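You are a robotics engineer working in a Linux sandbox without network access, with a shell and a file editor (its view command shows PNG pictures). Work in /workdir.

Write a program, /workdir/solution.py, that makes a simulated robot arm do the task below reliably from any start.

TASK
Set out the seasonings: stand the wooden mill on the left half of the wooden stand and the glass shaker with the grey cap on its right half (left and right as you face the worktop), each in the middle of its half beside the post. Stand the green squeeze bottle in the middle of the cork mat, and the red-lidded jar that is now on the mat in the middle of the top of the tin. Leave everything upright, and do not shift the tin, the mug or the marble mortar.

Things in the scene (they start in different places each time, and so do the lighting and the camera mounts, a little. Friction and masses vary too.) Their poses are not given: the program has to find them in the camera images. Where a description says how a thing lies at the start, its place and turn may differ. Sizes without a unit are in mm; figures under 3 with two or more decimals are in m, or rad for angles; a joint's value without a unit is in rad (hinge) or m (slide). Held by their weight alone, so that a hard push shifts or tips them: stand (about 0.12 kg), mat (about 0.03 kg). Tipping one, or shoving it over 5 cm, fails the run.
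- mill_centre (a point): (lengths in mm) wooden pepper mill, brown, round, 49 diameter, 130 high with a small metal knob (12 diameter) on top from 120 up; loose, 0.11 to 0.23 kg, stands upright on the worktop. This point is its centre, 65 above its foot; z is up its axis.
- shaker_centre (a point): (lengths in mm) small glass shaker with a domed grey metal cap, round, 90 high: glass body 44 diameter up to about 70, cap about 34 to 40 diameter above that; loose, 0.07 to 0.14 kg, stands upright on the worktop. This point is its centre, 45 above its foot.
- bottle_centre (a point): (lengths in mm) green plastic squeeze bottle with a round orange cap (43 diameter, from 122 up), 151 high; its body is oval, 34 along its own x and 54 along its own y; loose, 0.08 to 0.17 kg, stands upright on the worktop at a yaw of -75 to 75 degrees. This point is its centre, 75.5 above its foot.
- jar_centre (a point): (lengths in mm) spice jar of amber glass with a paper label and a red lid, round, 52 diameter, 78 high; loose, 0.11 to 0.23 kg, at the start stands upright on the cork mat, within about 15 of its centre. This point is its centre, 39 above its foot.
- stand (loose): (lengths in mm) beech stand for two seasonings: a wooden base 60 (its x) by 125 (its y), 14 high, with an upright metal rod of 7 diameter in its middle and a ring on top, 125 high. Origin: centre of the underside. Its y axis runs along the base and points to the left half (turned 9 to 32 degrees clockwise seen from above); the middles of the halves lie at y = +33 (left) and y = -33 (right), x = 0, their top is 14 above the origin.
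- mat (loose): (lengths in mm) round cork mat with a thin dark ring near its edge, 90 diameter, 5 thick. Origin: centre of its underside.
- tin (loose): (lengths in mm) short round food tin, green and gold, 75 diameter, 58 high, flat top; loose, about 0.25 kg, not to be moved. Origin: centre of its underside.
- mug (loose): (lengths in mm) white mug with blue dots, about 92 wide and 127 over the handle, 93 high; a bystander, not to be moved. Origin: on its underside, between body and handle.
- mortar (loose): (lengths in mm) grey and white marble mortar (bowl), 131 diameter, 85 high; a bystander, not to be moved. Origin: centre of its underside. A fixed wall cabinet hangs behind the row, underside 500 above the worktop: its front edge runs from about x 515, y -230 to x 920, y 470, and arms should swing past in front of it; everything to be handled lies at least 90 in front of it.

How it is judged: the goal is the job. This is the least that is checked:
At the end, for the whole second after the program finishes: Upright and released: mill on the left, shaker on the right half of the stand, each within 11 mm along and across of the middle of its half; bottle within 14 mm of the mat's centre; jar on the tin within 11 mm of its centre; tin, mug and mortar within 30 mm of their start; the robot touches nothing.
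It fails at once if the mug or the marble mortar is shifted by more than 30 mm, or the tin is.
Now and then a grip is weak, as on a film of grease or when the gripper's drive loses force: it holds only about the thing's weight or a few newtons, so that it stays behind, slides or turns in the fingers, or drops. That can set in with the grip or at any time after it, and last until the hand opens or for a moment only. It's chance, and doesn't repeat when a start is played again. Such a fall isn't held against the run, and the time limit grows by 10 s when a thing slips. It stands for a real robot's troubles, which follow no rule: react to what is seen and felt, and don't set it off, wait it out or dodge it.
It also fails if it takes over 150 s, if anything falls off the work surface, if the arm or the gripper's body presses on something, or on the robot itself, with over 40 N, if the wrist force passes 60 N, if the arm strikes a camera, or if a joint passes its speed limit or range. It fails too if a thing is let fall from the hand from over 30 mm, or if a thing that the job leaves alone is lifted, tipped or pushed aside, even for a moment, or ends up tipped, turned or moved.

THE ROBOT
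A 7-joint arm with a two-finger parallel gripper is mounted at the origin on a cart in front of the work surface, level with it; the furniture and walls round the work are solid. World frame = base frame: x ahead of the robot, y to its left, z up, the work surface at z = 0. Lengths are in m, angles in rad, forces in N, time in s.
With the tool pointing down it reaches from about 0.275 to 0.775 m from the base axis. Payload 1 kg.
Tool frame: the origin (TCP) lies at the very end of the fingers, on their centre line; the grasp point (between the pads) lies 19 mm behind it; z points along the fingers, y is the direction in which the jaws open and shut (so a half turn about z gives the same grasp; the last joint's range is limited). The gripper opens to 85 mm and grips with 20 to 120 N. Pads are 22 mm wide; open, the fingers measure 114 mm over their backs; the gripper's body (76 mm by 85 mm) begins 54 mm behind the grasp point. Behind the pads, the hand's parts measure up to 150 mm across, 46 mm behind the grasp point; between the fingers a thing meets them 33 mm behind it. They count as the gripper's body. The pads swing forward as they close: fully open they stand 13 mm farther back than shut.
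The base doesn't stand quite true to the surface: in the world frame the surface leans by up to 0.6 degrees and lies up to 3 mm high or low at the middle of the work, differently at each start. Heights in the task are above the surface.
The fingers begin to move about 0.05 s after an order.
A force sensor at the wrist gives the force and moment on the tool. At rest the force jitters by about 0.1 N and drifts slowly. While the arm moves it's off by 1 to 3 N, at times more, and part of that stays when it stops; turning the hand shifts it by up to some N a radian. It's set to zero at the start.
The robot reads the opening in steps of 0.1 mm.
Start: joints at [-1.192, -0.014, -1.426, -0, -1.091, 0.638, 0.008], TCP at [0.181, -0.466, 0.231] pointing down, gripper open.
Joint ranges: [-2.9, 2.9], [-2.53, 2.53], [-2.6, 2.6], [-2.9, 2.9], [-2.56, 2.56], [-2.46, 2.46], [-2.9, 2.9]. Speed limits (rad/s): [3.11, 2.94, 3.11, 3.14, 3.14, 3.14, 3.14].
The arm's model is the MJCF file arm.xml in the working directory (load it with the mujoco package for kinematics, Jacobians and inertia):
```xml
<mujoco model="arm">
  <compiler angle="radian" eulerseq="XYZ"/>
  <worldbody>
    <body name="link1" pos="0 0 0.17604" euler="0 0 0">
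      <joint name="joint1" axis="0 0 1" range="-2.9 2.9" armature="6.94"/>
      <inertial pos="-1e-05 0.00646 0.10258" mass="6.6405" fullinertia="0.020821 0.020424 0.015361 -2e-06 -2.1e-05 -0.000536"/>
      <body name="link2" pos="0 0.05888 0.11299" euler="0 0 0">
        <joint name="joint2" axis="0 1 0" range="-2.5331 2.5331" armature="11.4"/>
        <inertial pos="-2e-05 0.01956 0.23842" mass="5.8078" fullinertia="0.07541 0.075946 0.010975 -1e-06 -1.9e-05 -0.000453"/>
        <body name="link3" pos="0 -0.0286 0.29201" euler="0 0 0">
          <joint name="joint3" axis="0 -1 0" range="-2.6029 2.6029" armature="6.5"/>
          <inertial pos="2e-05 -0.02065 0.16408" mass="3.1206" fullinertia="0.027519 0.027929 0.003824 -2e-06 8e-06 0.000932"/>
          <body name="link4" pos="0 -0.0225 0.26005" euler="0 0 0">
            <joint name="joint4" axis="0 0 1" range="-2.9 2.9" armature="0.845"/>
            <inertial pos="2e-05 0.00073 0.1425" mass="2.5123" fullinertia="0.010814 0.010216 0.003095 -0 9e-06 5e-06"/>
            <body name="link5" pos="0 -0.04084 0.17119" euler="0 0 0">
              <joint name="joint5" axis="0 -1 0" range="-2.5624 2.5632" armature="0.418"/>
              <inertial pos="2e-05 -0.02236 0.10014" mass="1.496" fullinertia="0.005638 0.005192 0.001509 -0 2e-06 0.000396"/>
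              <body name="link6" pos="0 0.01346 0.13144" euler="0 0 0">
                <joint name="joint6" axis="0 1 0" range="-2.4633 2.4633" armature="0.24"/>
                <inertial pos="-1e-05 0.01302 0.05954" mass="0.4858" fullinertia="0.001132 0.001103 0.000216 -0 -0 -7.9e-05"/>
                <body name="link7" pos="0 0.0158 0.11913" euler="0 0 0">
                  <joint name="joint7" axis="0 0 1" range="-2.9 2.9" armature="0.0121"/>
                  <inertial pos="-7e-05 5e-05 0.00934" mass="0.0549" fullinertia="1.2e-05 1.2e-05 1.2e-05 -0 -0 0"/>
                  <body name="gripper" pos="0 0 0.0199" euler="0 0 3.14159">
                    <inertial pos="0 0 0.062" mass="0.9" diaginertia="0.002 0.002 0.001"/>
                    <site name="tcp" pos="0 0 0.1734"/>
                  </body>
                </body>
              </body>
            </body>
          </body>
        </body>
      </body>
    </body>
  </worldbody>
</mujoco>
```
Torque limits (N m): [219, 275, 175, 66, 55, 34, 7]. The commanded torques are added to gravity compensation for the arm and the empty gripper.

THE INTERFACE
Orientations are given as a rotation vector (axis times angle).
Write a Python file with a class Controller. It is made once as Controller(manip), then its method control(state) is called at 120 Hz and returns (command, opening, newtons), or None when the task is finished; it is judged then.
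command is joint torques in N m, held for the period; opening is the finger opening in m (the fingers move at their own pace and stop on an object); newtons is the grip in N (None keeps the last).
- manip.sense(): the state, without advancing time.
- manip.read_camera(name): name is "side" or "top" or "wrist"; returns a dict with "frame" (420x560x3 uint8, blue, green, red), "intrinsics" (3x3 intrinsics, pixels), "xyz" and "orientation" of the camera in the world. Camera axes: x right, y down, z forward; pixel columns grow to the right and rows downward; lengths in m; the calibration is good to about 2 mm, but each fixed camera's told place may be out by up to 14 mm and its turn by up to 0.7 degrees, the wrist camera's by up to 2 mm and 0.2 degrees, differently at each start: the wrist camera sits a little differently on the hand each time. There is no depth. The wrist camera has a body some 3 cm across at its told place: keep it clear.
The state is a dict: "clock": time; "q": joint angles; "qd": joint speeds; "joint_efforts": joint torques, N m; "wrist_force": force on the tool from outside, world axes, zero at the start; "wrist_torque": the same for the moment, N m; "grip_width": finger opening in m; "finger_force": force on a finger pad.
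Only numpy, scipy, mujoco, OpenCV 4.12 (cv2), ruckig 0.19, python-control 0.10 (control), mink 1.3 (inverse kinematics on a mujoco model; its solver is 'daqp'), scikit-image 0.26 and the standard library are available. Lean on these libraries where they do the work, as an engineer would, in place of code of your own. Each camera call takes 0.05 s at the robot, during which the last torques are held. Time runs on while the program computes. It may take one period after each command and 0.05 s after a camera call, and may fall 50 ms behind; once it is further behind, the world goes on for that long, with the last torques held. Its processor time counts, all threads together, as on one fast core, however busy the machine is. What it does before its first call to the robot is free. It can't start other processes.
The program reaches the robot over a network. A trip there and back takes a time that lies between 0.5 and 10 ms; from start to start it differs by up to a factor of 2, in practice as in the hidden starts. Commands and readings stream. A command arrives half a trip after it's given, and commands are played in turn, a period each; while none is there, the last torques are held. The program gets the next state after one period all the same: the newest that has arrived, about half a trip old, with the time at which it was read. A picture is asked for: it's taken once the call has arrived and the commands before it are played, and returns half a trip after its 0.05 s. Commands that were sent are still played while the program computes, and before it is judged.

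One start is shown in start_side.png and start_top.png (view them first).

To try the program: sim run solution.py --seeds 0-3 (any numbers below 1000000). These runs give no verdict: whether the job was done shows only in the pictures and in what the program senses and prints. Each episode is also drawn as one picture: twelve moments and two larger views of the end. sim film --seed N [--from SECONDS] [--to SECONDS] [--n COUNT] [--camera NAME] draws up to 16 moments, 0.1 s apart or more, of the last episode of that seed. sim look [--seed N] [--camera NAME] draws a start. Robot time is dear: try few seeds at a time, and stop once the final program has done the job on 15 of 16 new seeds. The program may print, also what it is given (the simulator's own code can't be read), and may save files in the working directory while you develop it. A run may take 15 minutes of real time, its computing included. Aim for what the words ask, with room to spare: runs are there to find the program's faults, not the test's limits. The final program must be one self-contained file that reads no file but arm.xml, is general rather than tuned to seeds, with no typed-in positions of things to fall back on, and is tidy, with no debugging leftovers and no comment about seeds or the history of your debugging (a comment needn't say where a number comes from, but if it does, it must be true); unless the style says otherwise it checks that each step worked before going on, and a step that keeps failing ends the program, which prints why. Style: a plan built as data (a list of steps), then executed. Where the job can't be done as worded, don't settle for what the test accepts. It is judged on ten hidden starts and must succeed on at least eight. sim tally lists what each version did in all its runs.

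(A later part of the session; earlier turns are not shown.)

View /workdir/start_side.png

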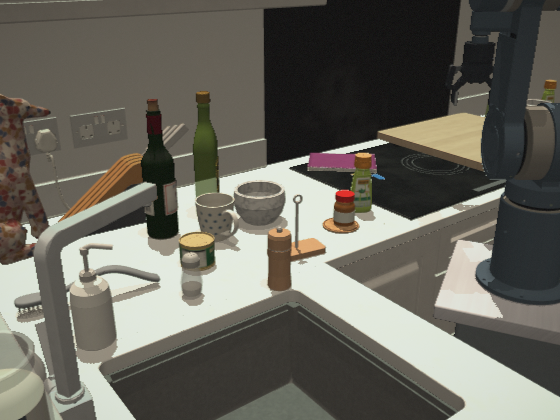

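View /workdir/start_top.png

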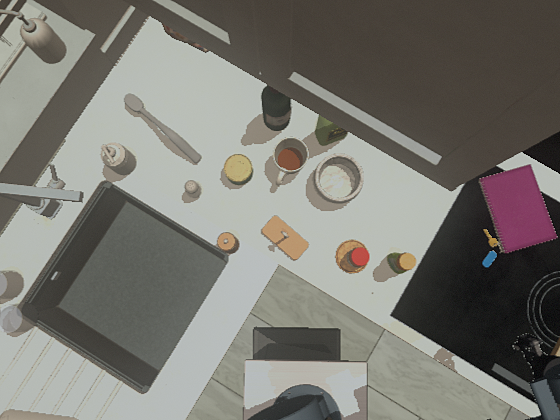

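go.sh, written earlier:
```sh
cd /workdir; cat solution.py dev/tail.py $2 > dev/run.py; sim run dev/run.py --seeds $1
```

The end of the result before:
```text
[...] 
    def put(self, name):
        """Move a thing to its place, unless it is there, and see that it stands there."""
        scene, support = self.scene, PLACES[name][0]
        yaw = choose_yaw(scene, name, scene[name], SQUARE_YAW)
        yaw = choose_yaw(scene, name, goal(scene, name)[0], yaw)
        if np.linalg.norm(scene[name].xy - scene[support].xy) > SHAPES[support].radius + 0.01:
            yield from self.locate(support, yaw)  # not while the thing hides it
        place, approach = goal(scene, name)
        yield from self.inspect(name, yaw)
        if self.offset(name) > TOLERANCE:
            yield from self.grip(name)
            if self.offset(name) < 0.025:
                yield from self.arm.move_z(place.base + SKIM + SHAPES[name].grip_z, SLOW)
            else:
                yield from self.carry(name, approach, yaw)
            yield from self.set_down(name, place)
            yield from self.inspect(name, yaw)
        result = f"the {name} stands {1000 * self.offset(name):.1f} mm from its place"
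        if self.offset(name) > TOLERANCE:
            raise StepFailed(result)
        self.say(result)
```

```bash
cd /workdir; PYTHONPATH=dev python - <<'E'
from ed import *
rep('REACH = (0.275, 0.775)','REACH = 0.775');rep('REACH[1]','REACH')
rep('''        if (yield from self.execute([Step("survey", "worktop"), Step("calibrate", "tin")])) and (yield from self.execute(build_plan(self.scene))):
''','''        if (yield from self.execute(PREPARATION)) and (yield from self.execute(build_plan(self.scene))):
''')
rep('''    action: str
    thing: str = ""
''','''    action: str  # a method of Controller; it raises StepFailed unless it sees that it worked
    thing: str


PREPARATION = [Step("survey", "worktop"), Step("calibrate", "tin")]
''')
rep('''    def execute(self, plan):
''','''    def execute(self, plan):
        """Do the steps in turn, repeating one that fails. Returns whether all of them worked."""
''')
rep('''def turn(angle):
    return np.c_[unit(angle), unit(angle + np.pi / 2)]


def unit(angle):
    return np.stack([np.cos(angle), np.sin(angle)], -1)
''','''def unit(angle):
    return np.stack([np.cos(angle), np.sin(angle)], -1)


def turn(angle):
    return np.c_[unit(angle), unit(angle + np.pi / 2)]
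''')
rep('''        for name in ("jar", "tin", "stand", "mortar", "mug", "mill", "bottle", "shaker"):
''','''        for name in SEARCH_ORDER:
''')
rep('''PLACES = {''','''SEARCH_ORDER = ("jar", "tin", "stand", "mortar", "mug", "mill", "bottle", "shaker")  # most distinct first
# what each thing goes on, and on which half of it (left is positive)
PLACES = {''')
rep('''("shaker", "mill")]
''','''("shaker", "mill")]  # the mat must be free; the tall mill would crowd the hand
''')
rep('''    if colour == "dull":
''','''    if colour == "dull":  # less colourful than its surroundings, like the mill's knob
''')
rep('WIDE_SCORE, CLOSE_SCORE = 0.25, 0.35','WIDE_SCORE, CLOSE_SCORE = 0.25, 0.35  # least match in the top and the wrist camera')
rep('TOLERANCE = 0.006','TOLERANCE = 0.006  # a thing farther than this from its place is moved again')
rep('FULL_OPENING, PLAY, GRIP_FORCE = 0.085, 0.022, 45.0','FULL_OPENING, GRIP_FORCE = 0.085, 45.0\nPLAY = 0.022  # the open fingers are this much wider than the thing')
rep('MARGIN = 0.008','MARGIN = 0.008  # sideways gap kept while carrying')
rep('''            if self.offset(name) < 0.025:
''','''            if self.offset(name) < 0.025:  # already on its support: a nudge will do
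''')
rep('''            yield from self.locate(support, yaw)  # not while the thing hides it''','''            yield from self.locate(support, yaw)  # unless the thing stands on it and hides it''')
save()
E
awk 'length>120' solution.py; for s in $(seq 61 120); do f=$(sim look --seed $s --camera top | awk '{print $2}'); mv $f data/top/$s.png; done
python - <<'E'
import sys,pickle;sys.path.insert(0,'.')
from solution import *
shot=pickle.load(open('data/probe0.pkl','rb'))['top'];ref=cv2.imread('data/top/1.png',0);out=[]
for s in range(61,121):
    f=cv2.imread(f'data/top/{s}.png');g=cv2.cvtColor(f,6)
    l=cv2.minMaxLoc(cv2.matchTemplate(g,ref[250:330,170:330],cv2.TM_CCOEFF_NORMED))[3]
    f=cv2.warpAffine(f,np.float32([[1,0,170-l[0]],[0,1,250-l[1]]]),(560,420));v=View(dict(shot,frame=f));sc={}
    P=grid(np.array([.55,.06]),np.array([.21,.38]),.0025);im=np.clip(v.plan(P,.08)*200,0,255).astype('u1')
    for n in SEARCH_ORDER:
        sc[n]=candidates(v,n,sc,3)[0];c=((sc[n].xy-P[0,0])/.0025).round().astype(int)
        cv2.circle(im,(int(c[1]),int(c[0])),int(SHAPES[n].radius/.0025),(255,0,0));cv2.putText(im,n[:3],(int(c[1])+10,int(c[0])-10),0,.4,(255,0,0))
    out.append(im)
cv2.imwrite('m.png',np.vstack([np.hstack(out[i:i+6]) for i in range(0,60,6)]))
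E
```

View /workdir/m.png

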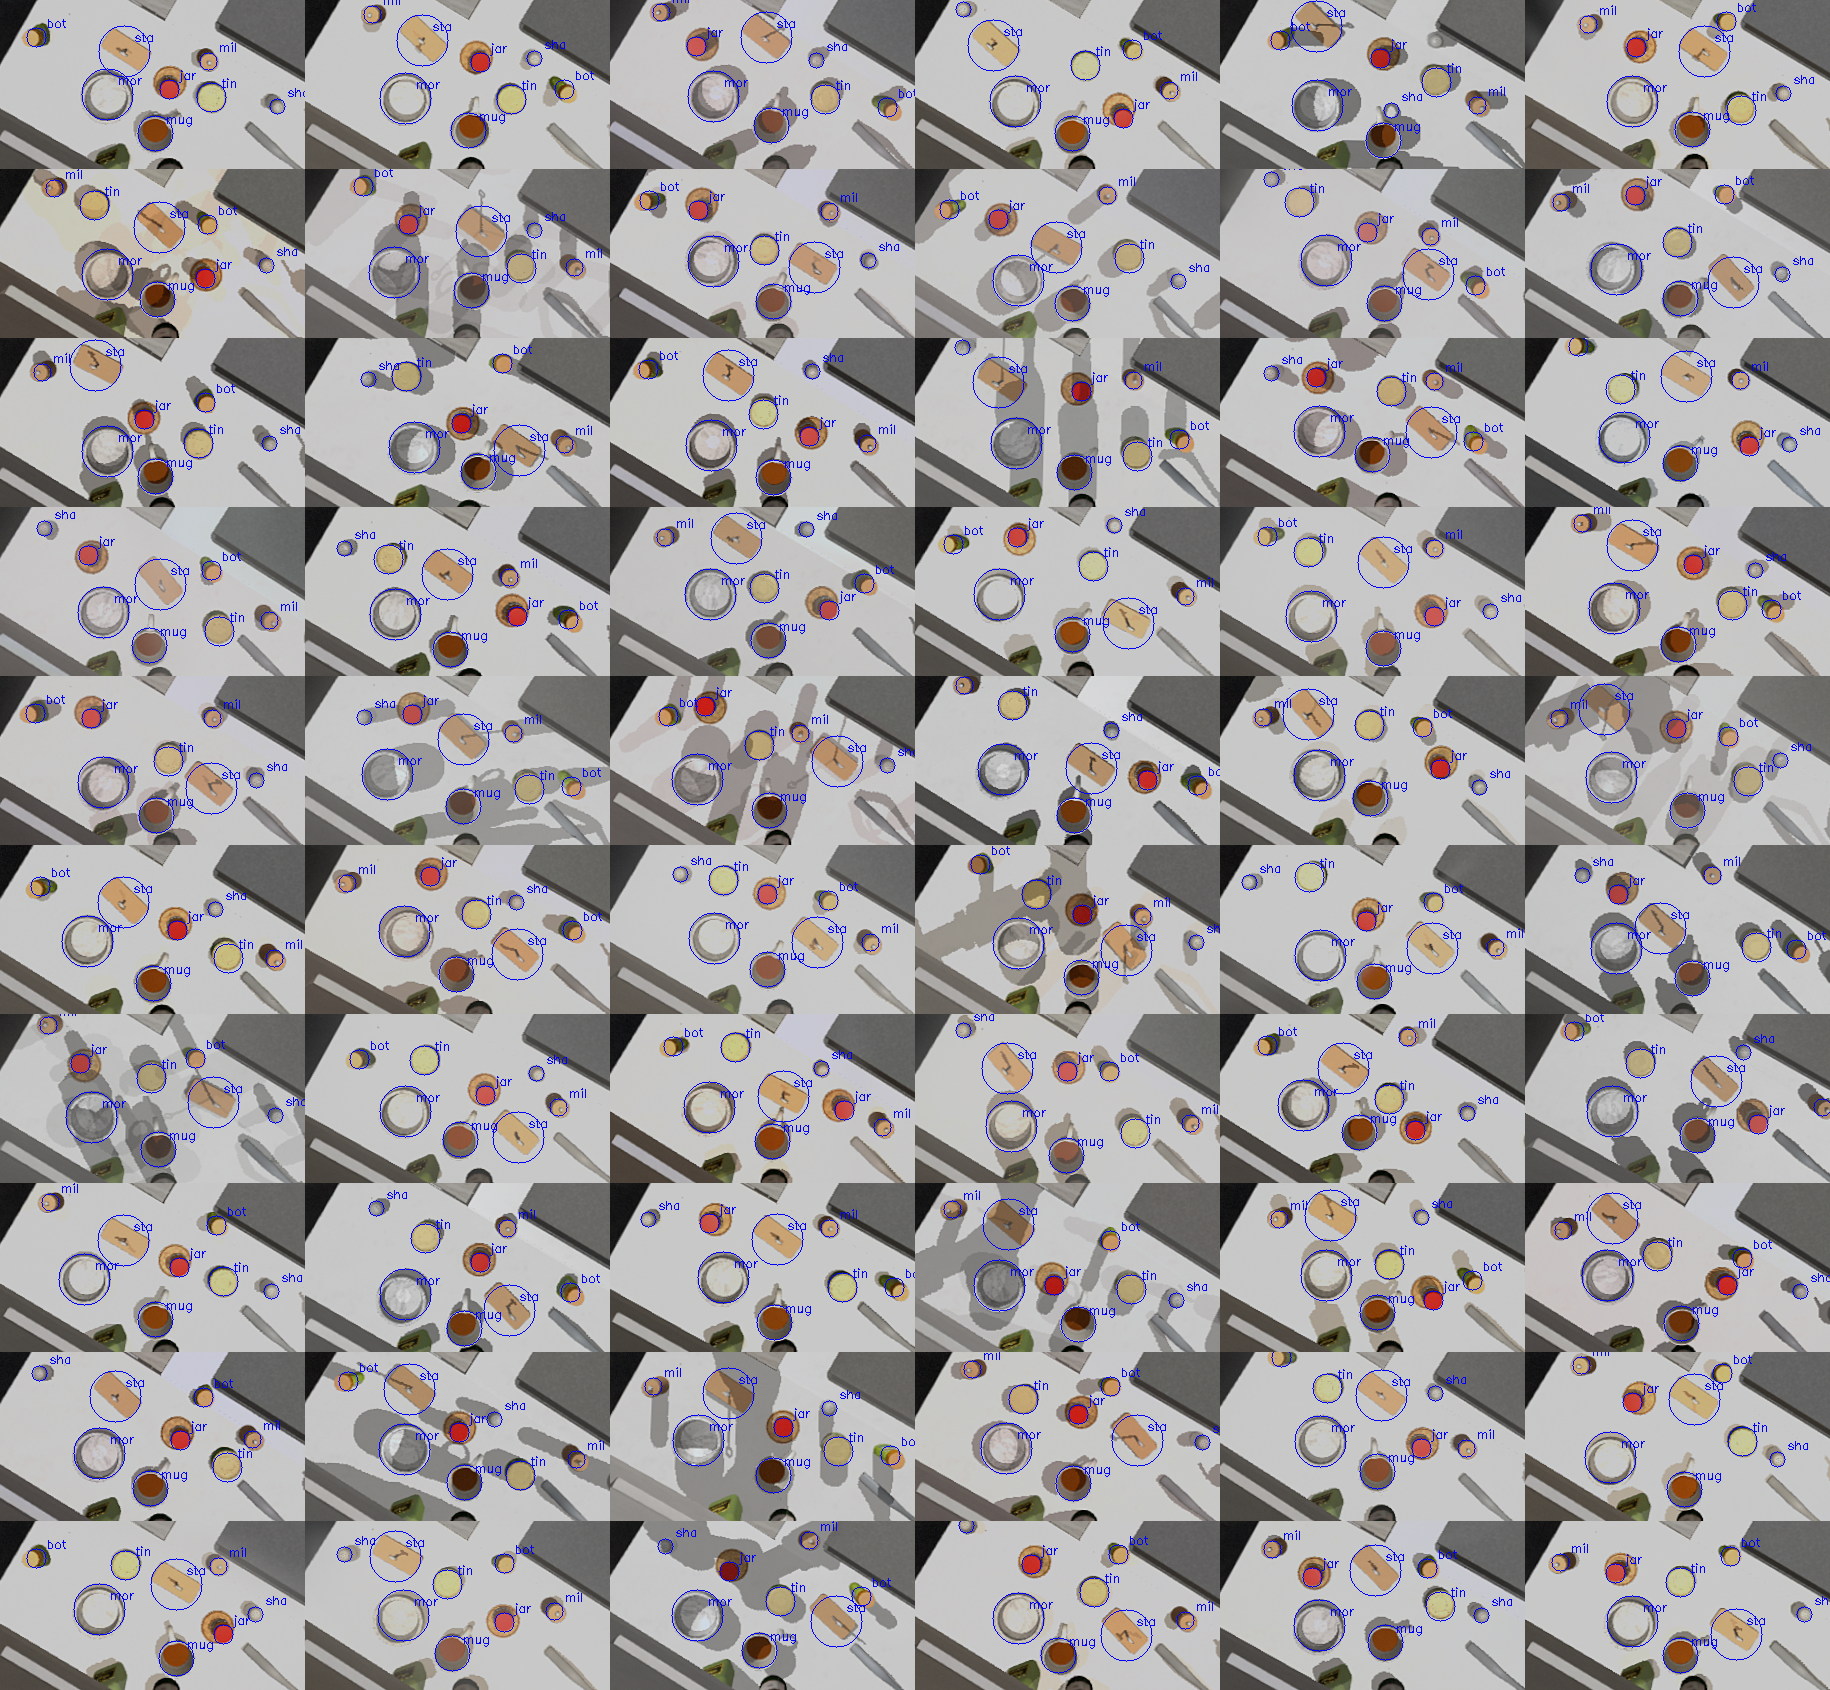

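```bash
cd /workdir; sim run solution.py --seeds 1000-1007 | tee f1.txt
```

```text
seed 1000: ran (81.34 s, 0.66 s of it while the program computed)
  peaks (forces smoothed over 0.04 s; joint_speed as a share of its limit): {'wrist_N': 25.97, 'joint_speed': 0.61}
  printed:
    [ 28.3 s] the shaker stands 1.3 mm from its place
    [ 43.0 s] the mill stands 1.1 mm from its place
    [ 58.0 s] the jar stands 0.2 mm from its place
    [ 71.9 s] the bottle stands 0.5 mm from its place
    [ 75.3 s] the jar stands 0.1 mm from its place
    [ 77.9 s] the mill stands 1.2 mm from its place
    [ 80.0 s] the shaker stands 1.3 mm from its place
    [ 80.0 s] all four things are in place
seed 1001: ran (92.46 s, 0.69 s of it while the program computed)
  peaks (forces smoothed over 0.04 s; joint_speed as a share of its limit): {'wrist_N': 29.42, 'joint_speed': 0.61}
  printed:
    [ 26.7 s] the jar stands 0.5 mm from its place
    [ 43.2 s] the shaker stands 0.3 mm from its place
    [ 51.4 s] put bottle: the grip on the bottle went weak, so it was set down
    [ 65.8 s] the bottle stands 1.2 mm from its place
    [ 82.9 s] the mill stands 1.2 mm from its place
    [ 85.7 s] the bottle stands 1.0 mm from its place
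    [ 88.4 s] the shaker stands 0.2 mm from its place
    [ 91.2 s] the jar stands 0.6 mm from its place
    [ 91.2 s] all four things are in place
seed 1002: ran (84.07 s, 0.64 s of it while the program computed)
  peaks (forces smoothed over 0.04 s; joint_speed as a share of its limit): {'wrist_N': 25.4, 'joint_speed': 0.61}
  printed:
    [ 28.8 s] the shaker stands 1.2 mm from its place
    [ 44.0 s] the jar stands 0.2 mm from its place
    [ 58.6 s] the mill stands 1.3 mm from its place
    [ 73.9 s] the bottle stands 1.1 mm from its place
    [ 76.6 s] the mill stands 1.3 mm from its place
    [ 79.6 s] the jar stands 0.4 mm from its place
    [ 82.8 s] the shaker stands 2.1 mm from its place
    [ 82.8 s] all four things are in place
seed 1003: ran (29.88 s, 0.79 s of it while the program computed)
  peaks (forces smoothed over 0.04 s; joint_speed as a share of its limit): {'wrist_N': 0.93, 'joint_speed': 0.61}
  printed:
    [ 15.3 s] put shaker: the shaker isn't standing upright
    [ 18.6 s] put shaker: the shaker isn't standing upright
    [ 21.9 s] put shaker: the shaker isn't standing upright
    [ 25.2 s] put shaker: the shaker isn't standing upright
    [ 28.6 s] put shaker: the shaker isn't standing upright
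    [ 28.6 s] giving up after 5 attempts to put shaker: the shaker isn't standing upright
seed 1004: ran (81.14 s, 0.59 s of it while the program computed)
  peaks (forces smoothed over 0.04 s; joint_speed as a share of its limit): {'wrist_N': 24.33, 'joint_speed': 0.61}
  printed:
    [ 27.1 s] the jar stands 0.3 mm from its place
    [ 39.8 s] the bottle stands 0.3 mm from its place
    [ 58.7 s] the shaker stands 1.6 mm from its place
    [ 72.9 s] the mill stands 1.1 mm from its place
    [ 75.0 s] the shaker stands 1.4 mm from its place
    [ 77.6 s] the bottle stands 0.3 mm from its place
    [ 79.8 s] the jar stands 0.3 mm from its place
    [ 79.8 s] all four things are in place
seed 1005: ran (81.31 s, 0.59 s of it while the program computed)
  peaks (forces smoothed over 0.04 s; joint_speed as a share of its limit): {'wrist_N': 29.02, 'joint_speed': 0.61}
  printed:
    [ 26.1 s] the jar stands 0.5 mm from its place
    [ 41.1 s] the shaker stands 1.9 mm from its place
    [ 55.7 s] the mill stands 0.6 mm from its place
    [ 72.0 s] the bottle stands 0.7 mm from its place
    [ 74.9 s] the mill stands 0.5 mm from its place
    [ 77.0 s] the shaker stands 2.2 mm from its place
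    [ 80.0 s] the jar stands 0.5 mm from its place
    [ 80.0 s] all four things are in place
seed 1006: ran (91.47 s, 0.68 s of it while the program computed)
  peaks (forces smoothed over 0.04 s; joint_speed as a share of its limit): {'wrist_N': 29.04, 'joint_speed': 0.52}
  printed:
    [ 31.7 s] the shaker stands 5.3 mm from its place
    [ 45.3 s] the jar stands 0.4 mm from its place
    [ 59.1 s] the mill stands 1.6 mm from its place
    [ 75.4 s] the bottle stands 0.8 mm from its place
    [ 78.0 s] the mill stands 1.5 mm from its place
    [ 80.6 s] the jar stands 0.4 mm from its place
    [ 90.2 s] the shaker stands 0.6 mm from its place
    [ 90.2 s] all four things are in place
seed 1007: ran (89.95 s, 0.62 s of it while the program computed)
  peaks (forces smoothed over 0.04 s; joint_speed as a share of its limit): {'wrist_N': 28.28, 'joint_speed': 0.61}
  printed:
    [ 25.9 s] the jar stands 0.4 mm from its place
    [ 43.2 s] the shaker stands 0.7 mm from its place
    [ 52.5 s] put bottle: the grip on the bottle went weak, so it was set down
    [ 67.5 s] the bottle stands 1.2 mm from its place
    [ 80.9 s] the mill stands 0.4 mm from its place
    [ 83.5 s] the bottle stands 1.2 mm from its place
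    [ 86.0 s] the shaker stands 0.2 mm from its place
    [ 88.6 s] the jar stands 0.2 mm from its place
    [ 88.6 s] all four things are in place
seed 1000 drawn, picture: /workdir/pics/film_27_1000.png
seed 1001 drawn, picture: /workdir/pics/film_27_1001.png
seed 1002 drawn, picture: /workdir/pics/film_27_1002.png
seed 1003 drawn, picture: /workdir/pics/film_27_1003.png
seed 1004 drawn, picture: /workdir/pics/film_27_1004.png
seed 1005 drawn, picture: /workdir/pics/film_27_1005.png
seed 1006 drawn, picture: /workdir/pics/film_27_1006.png
seed 1007 drawn, picture: /workdir/pics/film_27_1007.png
8 run
```

```bash
cd /workdir; cat > dev/short.py <<'E'

_D=Controller
class Controller(_D):
    def execute(s,plan):
        global ATTEMPTS
        ATTEMPTS=1
        return (yield from super().execute(plan if plan is PREPARATION else plan[:1]))
E
bash dev/go.sh 1003 dev/short.py >out.txt;bash dev/go.sh 1006 dev/short.py >>out.txt; cat out.txt; cat > dev/sh.py <<'E'
import pickle,sys;sys.path.insert(0,'.')
from solution import *
out=[]
for fn in sys.argv[1:]:
  pics,meas,L,said=pickle.load(open(fn,'rb'))
  for n,g,sp,r,i in meas:
    if n!='shaker':continue
    sh=SHAPES[n];st=.035/150;G=grid(g[0],150*st,st);v=View(pics[i]);im=np.clip(v.plan(G,g[2]+sh.face_z)*230,0,255).astype('u1')
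    p=measure(v,n,Pose(*g),sp);print(sp,np.round(g[0]*1e3,1),r and np.round(r[0]*1e3,1),count_holes(v,p or Pose(*g)),match(v,sh,grid(g[0],.03,.001),g[2],[0])[0].max())
    if p:
        for q in (outline(sh.face,0,32)[0]+p.xy-g[0])/st+150:cv2.circle(im,(round(q[1]),round(q[0])),1,(255,0,0),-1)
    out.append(im)
while len(out)%5:out.append(0*out[0])
cv2.imwrite('m2.png',np.vstack([np.hstack(out[i:i+5]) for i in range(0,len(out),5)]))
E
python dev/sh.py $(grep -o 'data/r_.*pkl' out.txt)
```

View /workdir/m2.png

```text
seed 1003: ran (16.52 s, 0.53 s of it while the program computed)
  peaks (forces smoothed over 0.04 s; joint_speed as a share of its limit): {'wrist_N': 0.93, 'joint_speed': 0.61}
  printed:
    [ 15.2 s] put shaker: the shaker isn't standing upright
    [ 15.2 s] giving up after 1 attempts to put shaker: the shaker isn't standing upright
    data/r_313605.pkl
seed 1003 drawn, picture: /workdir/pics/film_28_1003.png
1 run
seed 1006: ran (31.18 s, 0.47 s of it while the program computed)
  peaks (forces smoothed over 0.04 s; joint_speed as a share of its limit): {'wrist_N': 21.47, 'joint_speed': 0.5}
  printed:
    [ 29.9 s] the shaker stands 2.7 mm from its place
    [ 29.9 s] all four things are in place
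    data/r_320404.pkl
seed 1006 drawn, picture: /workdir/pics/film_29_1006.png
1 run
0.045 [413.3 176.2] [417.8 181. ] 7 0.9228885
0.07 [419.  179.8] [417.8 176.7] 7 0.79015255
0.015 [417.8 176.7] [423.5 187. ] 5 0.7131709
0.045 [ 435.3 -257.7] [ 438.9 -256.8] 7 0.88796663
0.07 [ 437.5 -257.5] [ 437.9 -257.6] 7 0.87579894
0.015 [ 437.9 -257.6] [ 438.9 -258.1] 11 0.89614356
0.07 [567.7 171.5] [566.2 173.7] 7 0.8041507
0.015 [566.2 173.7] [567.6 173.1] 11 0.8558035
```

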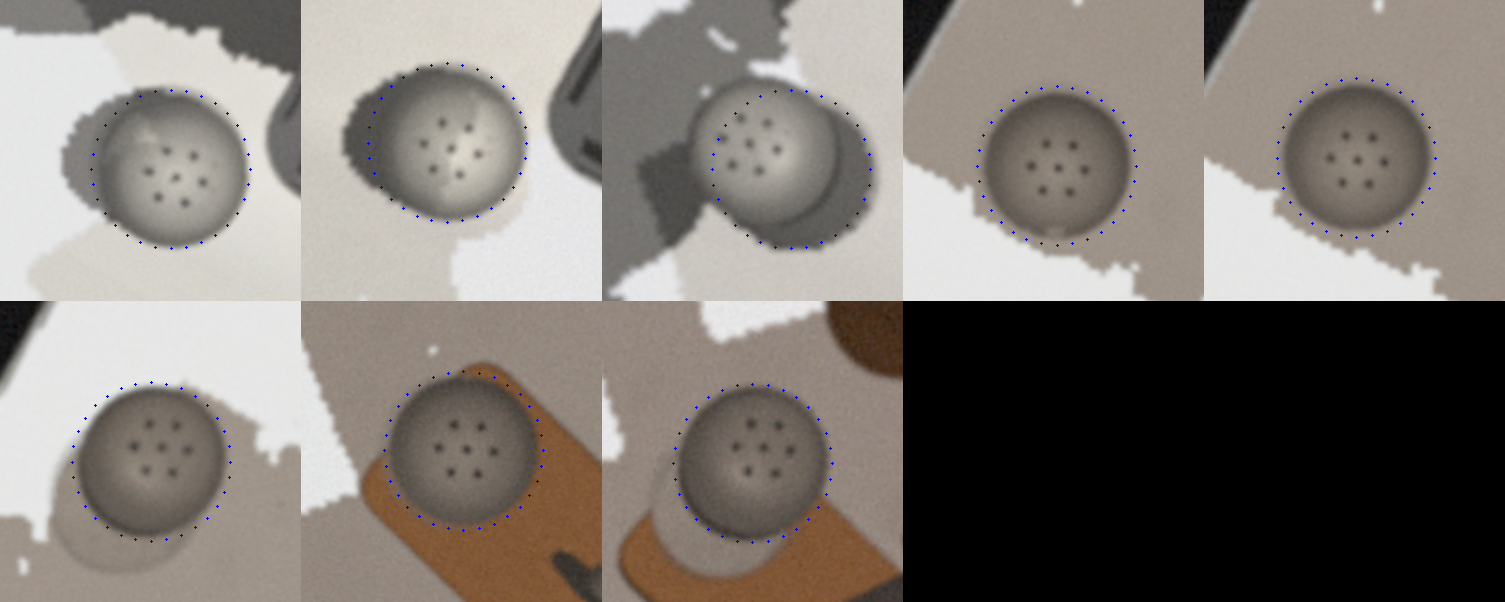

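```bash
cd /workdir; PYTHONPATH=dev python - <<'E'
from ed import *
between('def count_holes(','def measure(','''def centre_on_holes(view, pose):
    """The shaker's pose by the seven holes in its cap, or None if they aren't there.
    They tell it from a shadow, and are sharper than the outline of its glass."""
    step = 0.0003
    points = grid(pose.xy, 0.022, step)
    grey = view.plan(points, pose.base + HOLES_Z).mean(2)
    grey = cv2.GaussianBlur(np.log(grey + 0.05), (0, 0), 2)
    dots = cv2.morphologyEx(grey, cv2.MORPH_BLACKHAT, cv2.getStructuringElement(cv2.MORPH_ELLIPSE, (13, 13)))
    dots = dots / (dots + 0.08)
    scores = []
    for angle in np.radians(np.arange(0, 60, 6)):
        ring = HOLES_RADIUS * unit(angle + np.radians(np.arange(0, 360, 30)))
        holes, between = np.vstack([[0, 0], ring[::2]]), np.vstack([ring[1::2], ring[::2] / 2])
        scores.append(correlate(dots, holes, 1, step) - correlate(dots, between, 1, step))
    score = np.max(scores, 0)
    best = np.unravel_index(score.argmax(), score.shape)
    return replace(pose, xy=points[best]) if score[best] > HOLES_SCORE else None


''')
rep('''            if name != "shaker" or count_holes(view, pose) >= 4:
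''','''            if name == "shaker":
                pose = centre_on_holes(view, pose)
            if pose:
''')
rep('HANDLE_REACH, HANDLE_HEIGHT =','HOLES_RADIUS, HOLES_Z = 0.006, 0.089  # the ring of holes in the shaker\'s cap\nHANDLE_REACH, HANDLE_HEIGHT =')
rep('TOLERANCE = ','HOLES_SCORE = 0.3\nTOLERANCE = ')
rep('''        view = yield from self.view_from(pose.xy, choose_yaw(self.scene, name, pose, yaw))
        slanted = measure(view, name, pose, 0.015)
        if slanted is None or np.linalg.norm(slanted.xy - pose.xy) > 0.008:
            raise StepFailed(f"the {name} isn't standing upright")
''','''        yaw = choose_yaw(self.scene, name, pose, yaw)
        for side in viewing_yaws(yaw):
            slanted = measure((yield from self.view_from(pose.xy, side)), name, pose, 0.007)
            if slanted and np.linalg.norm(slanted.xy - pose.xy) < 0.008:
                yield from self.arm.follow(np.r_[pose.xy, HOVER, yaw], FAST)
                return
        raise StepFailed(f"the {name} isn't standing upright")
''')
rep('for side in (yaw, yaw - np.copysign(0.9, yaw)):','for side in viewing_yaws(yaw):')
rep('''matter; None if it
        isn't seen. A second yaw gives a second chance, with the arm's shadow elsewhere."""''','''matter; None if unseen."""''')
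rep('''def carry_heights(''','''def viewing_yaws(yaw):
    """A yaw to look from, and one for a second chance with other shadows and another background."""
    return yaw, yaw - np.copysign(0.9, yaw)


def carry_heights(''')
save()
E
cat > dev/holes.py <<'E'
import pickle,sys,glob,time,inspect;sys.path.insert(0,'.')
import solution as S
from solution import *
src=inspect.getsource(centre_on_holes).replace('return replace(pose, xy=points[best]) if score[best] > HOLES_SCORE else None','return points[best],score[best]').replace('centre_on_holes','ch')
exec(src,S.__dict__)
R=[pickle.load(open(f,'rb')) for f in glob.glob('data/r_*.pkl')]
for rad in(.0056,.006,.0064):
  S.HOLES_RADIUS=rad;T=[];D=[];F=[]
  for pics,meas,L,said in R:
    for k,(n,g,sp,r,i) in enumerate(meas):
        v=View(pics[i])
        if n=='shaker' and r:
            t=time.time();p,s=S.ch(v,Pose(r[0],0,g[2]));t=time.time()-t;T.append(s)
            if sp==.015:D.append(np.linalg.norm(p-last)*1e3)
            last=p
        elif n!='shaker' and rad==.006:F.append((round(float(S.ch(v,Pose(g[0]+.02*(k%3),0,0))[1]),2),n))
  print(rad,t,np.sort(T)[:8].round(2),np.median(T),np.sort(D).round(1),sorted(F)[-8:])
from collections import defaultdict
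S.HOLES_RADIUS=.006;D=defaultdict(list)
for pics,meas,L,said in R:
    for k,(n,g,sp,r,i) in enumerate(meas):
        if sp==.015:
            a=measure(View(pics[meas[k-1][4]]),n,Pose(*g),.015);b=measure(View(pics[i]),n,a,.007);D[n].append(round(float(np.linalg.norm(a.xy-b.xy))*1e3,1) if b else 99)
for n in D:print(n,sorted(D[n]))
E
python dev/holes.py
```

```text
0.0056 0.029849529266357422 [0.56 0.57 0.58 0.58 0.61 0.62 0.63 0.63] 0.69969773 [0.1 0.1 0.1 0.1 0.2 0.3 0.3 0.3 0.3 0.4 0.5 0.5 0.5 0.5 0.6 0.9 0.9 0.9
 1.  1.1 1.7] []
0.006 0.031233549118041992 [0.58 0.59 0.59 0.59 0.62 0.62 0.63 0.65] 0.723142 [0.1 0.1 0.1 0.3 0.3 0.3 0.3 0.3 0.4 0.4 0.4 0.4 0.5 0.6 0.6 0.7 0.9 1.
 1.1 1.1 1.7] [(0.37, 'bottle'), (0.38, 'bottle'), (0.38, 'jar'), (0.38, 'jar'), (0.38, 'jar'), (0.39, 'jar'), (0.39, 'jar'), (0.4, 'jar')]
0.0064 0.0313568115234375 [0.53 0.55 0.56 0.57 0.57 0.59 0.6  0.63] 0.71266663 [0.1 0.1 0.1 0.1 0.3 0.3 0.3 0.3 0.3 0.3 0.4 0.5 0.6 0.6 0.7 0.7 0.8 0.9
 1.1 1.1 1.7] []
shaker [0.1, 0.1, 0.2, 0.2, 0.2, 0.2, 0.2, 0.3, 0.3, 0.4, 0.4, 0.5, 0.5, 0.5, 0.6, 0.7, 0.7, 1.0, 1.1, 1.2, 1.8]
mill [0.2, 0.3, 0.3, 0.4, 0.5, 0.6, 0.6, 0.6, 0.9, 1.0, 1.3, 1.4, 1.7, 1.9, 2.4]
jar [0.1, 0.2, 0.2, 0.2, 0.3, 0.4, 0.4, 0.4, 0.5, 0.5, 0.6, 0.6, 0.9, 1.1, 1.1, 1.4, 1.6]
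bottle [0.2, 0.3, 0.3, 0.4, 0.4, 0.5, 0.6, 0.6, 0.7, 0.9, 1.2, 1.3, 2.1, 5.3]
```

```bash
cd /workdir; sed -i 's/^HOLES_SCORE = 0.3/HOLES_SCORE = 0.43/' solution.py; awk 'length>120' solution.py; sim run solution.py --seeds 1003 | grep -v drawn; sim run solution.py --seeds 2000-2007 | tee f2.txt | grep -v drawn
```

```text
seed 1003: ran (83.93 s, 0.55 s of it while the program computed)
  peaks (forces smoothed over 0.04 s; joint_speed as a share of its limit): {'wrist_N': 28.72, 'joint_speed': 0.61}
  printed:
    [ 26.4 s] the shaker stands 0.8 mm from its place
    [ 34.8 s] put jar: the grip on the jar went weak, so it was set down
    [ 48.0 s] the jar stands 0.1 mm from its place
    [ 60.7 s] the bottle stands 0.4 mm from its place
    [ 74.8 s] the mill stands 0.9 mm from its place
    [ 77.9 s] the bottle stands 0.4 mm from its place
    [ 80.2 s] the jar stands 0.2 mm from its place
    [ 82.6 s] the shaker stands 0.7 mm from its place
    [ 82.6 s] all four things are in place
1 run
seed 2000: ran (42.13 s, 0.84 s of it while the program computed)
  peaks (forces smoothed over 0.04 s; joint_speed as a share of its limit): {'wrist_N': 0.91, 'joint_speed': 0.61}
  printed:
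    [ 18.2 s] put shaker: the shaker isn't standing upright
    [ 23.9 s] put shaker: the shaker isn't standing upright
    [ 29.5 s] put shaker: the shaker isn't standing upright
    [ 35.2 s] put shaker: the shaker isn't standing upright
    [ 40.8 s] put shaker: the shaker isn't standing upright
    [ 40.8 s] giving up after 5 attempts to put shaker: the shaker isn't standing upright
seed 2001: ran (88.26 s, 0.72 s of it while the program computed)
  peaks (forces smoothed over 0.04 s; joint_speed as a share of its limit): {'wrist_N': 29.3, 'joint_speed': 0.61}
  printed:
    [ 29.7 s] the shaker stands 1.6 mm from its place
    [ 48.7 s] the mill stands 0.6 mm from its place
    [ 64.0 s] the jar stands 0.4 mm from its place
    [ 79.5 s] the bottle stands 0.4 mm from its place
    [ 81.9 s] the jar stands 0.4 mm from its place
    [ 85.5 s] the mill stands 0.6 mm from its place
    [ 87.0 s] the shaker stands 1.0 mm from its place
    [ 87.0 s] all four things are in place
seed 2002: ran (81.47 s, 0.71 s of it while the program computed)
  peaks (forces smoothed over 0.04 s; joint_speed as a share of its limit): {'wrist_N': 28.81, 'joint_speed': 0.61}
  printed:
    [ 29.6 s] the shaker stands 0.8 mm from its place
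    [ 43.4 s] the jar stands 0.2 mm from its place
    [ 57.6 s] the bottle stands 1.0 mm from its place
    [ 71.7 s] the mill stands 0.2 mm from its place
    [ 75.7 s] the bottle stands 1.0 mm from its place
    [ 77.8 s] the jar stands 0.2 mm from its place
    [ 80.2 s] the shaker stands 0.5 mm from its place
    [ 80.2 s] all four things are in place
seed 2003: ran (79.55 s, 0.69 s of it while the program computed)
  peaks (forces smoothed over 0.04 s; joint_speed as a share of its limit): {'wrist_N': 25.47, 'joint_speed': 0.61}
  printed:
    [ 25.9 s] the jar stands 0.3 mm from its place
    [ 41.2 s] the shaker stands 3.1 mm from its place
    [ 55.6 s] the mill stands 0.7 mm from its place
    [ 71.1 s] the bottle stands 1.8 mm from its place
    [ 73.8 s] the mill stands 0.7 mm from its place
    [ 75.4 s] the shaker stands 0.5 mm from its place
    [ 78.2 s] the jar stands 0.3 mm from its place
    [ 78.2 s] all four things are in place
seed 2004: ran (81.24 s, 0.64 s of it while the program computed)
  peaks (forces smoothed over 0.04 s; joint_speed as a share of its limit): {'wrist_N': 27.88, 'joint_speed': 0.61}
  printed:
    [ 29.5 s] the shaker stands 0.5 mm from its place
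    [ 43.1 s] the mill stands 1.1 mm from its place
    [ 57.0 s] the jar stands 0.5 mm from its place
    [ 73.0 s] the bottle stands 0.6 mm from its place
    [ 75.3 s] the jar stands 0.5 mm from its place
    [ 77.8 s] the mill stands 1.2 mm from its place
    [ 79.9 s] the shaker stands 0.9 mm from its place
    [ 79.9 s] all four things are in place
seed 2005: ran (78.97 s, 0.59 s of it while the program computed)
  peaks (forces smoothed over 0.04 s; joint_speed as a share of its limit): {'wrist_N': 28.51, 'joint_speed': 0.61}
  printed:
    [ 27.6 s] the shaker stands 1.1 mm from its place
    [ 42.6 s] the mill stands 0.7 mm from its place
    [ 56.6 s] the jar stands 0.7 mm from its place
    [ 70.9 s] the bottle stands 1.0 mm from its place
    [ 73.1 s] the jar stands 0.7 mm from its place
    [ 76.1 s] the mill stands 0.7 mm from its place
    [ 77.7 s] the shaker stands 1.3 mm from its place
    [ 77.7 s] all four things are in place
seed 2006: ran (93.47 s, 0.63 s of it while the program computed)
  peaks (forces smoothed over 0.04 s; joint_speed as a share of its limit): {'wrist_N': 28.04, 'joint_speed': 0.61}
  printed:
    [ 31.1 s] the shaker stands 3.3 mm from its place
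    [ 45.5 s] the jar stands 0.4 mm from its place
    [ 59.1 s] put bottle: the bottle stands 7.5 mm from its place
    [ 61.1 s] the bottle stands 0.6 mm from its place
    [ 75.9 s] the mill stands 1.1 mm from its place
    [ 79.7 s] the bottle stands 0.5 mm from its place
    [ 82.0 s] the jar stands 0.4 mm from its place
    [ 92.2 s] the shaker stands 1.7 mm from its place
    [ 92.2 s] all four things are in place
seed 2007: ran (97.7 s, 0.59 s of it while the program computed)
  peaks (forces smoothed over 0.04 s; joint_speed as a share of its limit): {'wrist_N': 25.38, 'joint_speed': 0.61}
  printed:
    [ 27.4 s] the shaker stands 1.0 mm from its place
    [ 37.4 s] put jar: the grip on the jar went weak, so it was set down
    [ 54.2 s] the jar stands 0.2 mm from its place
    [ 69.5 s] the mill stands 1.1 mm from its place
    [ 88.6 s] the bottle stands 0.7 mm from its place
    [ 91.4 s] the mill stands 1.2 mm from its place
    [ 93.9 s] the jar stands 0.2 mm from its place
    [ 96.4 s] the shaker stands 0.7 mm from its place
    [ 96.4 s] all four things are in place
8 run
```

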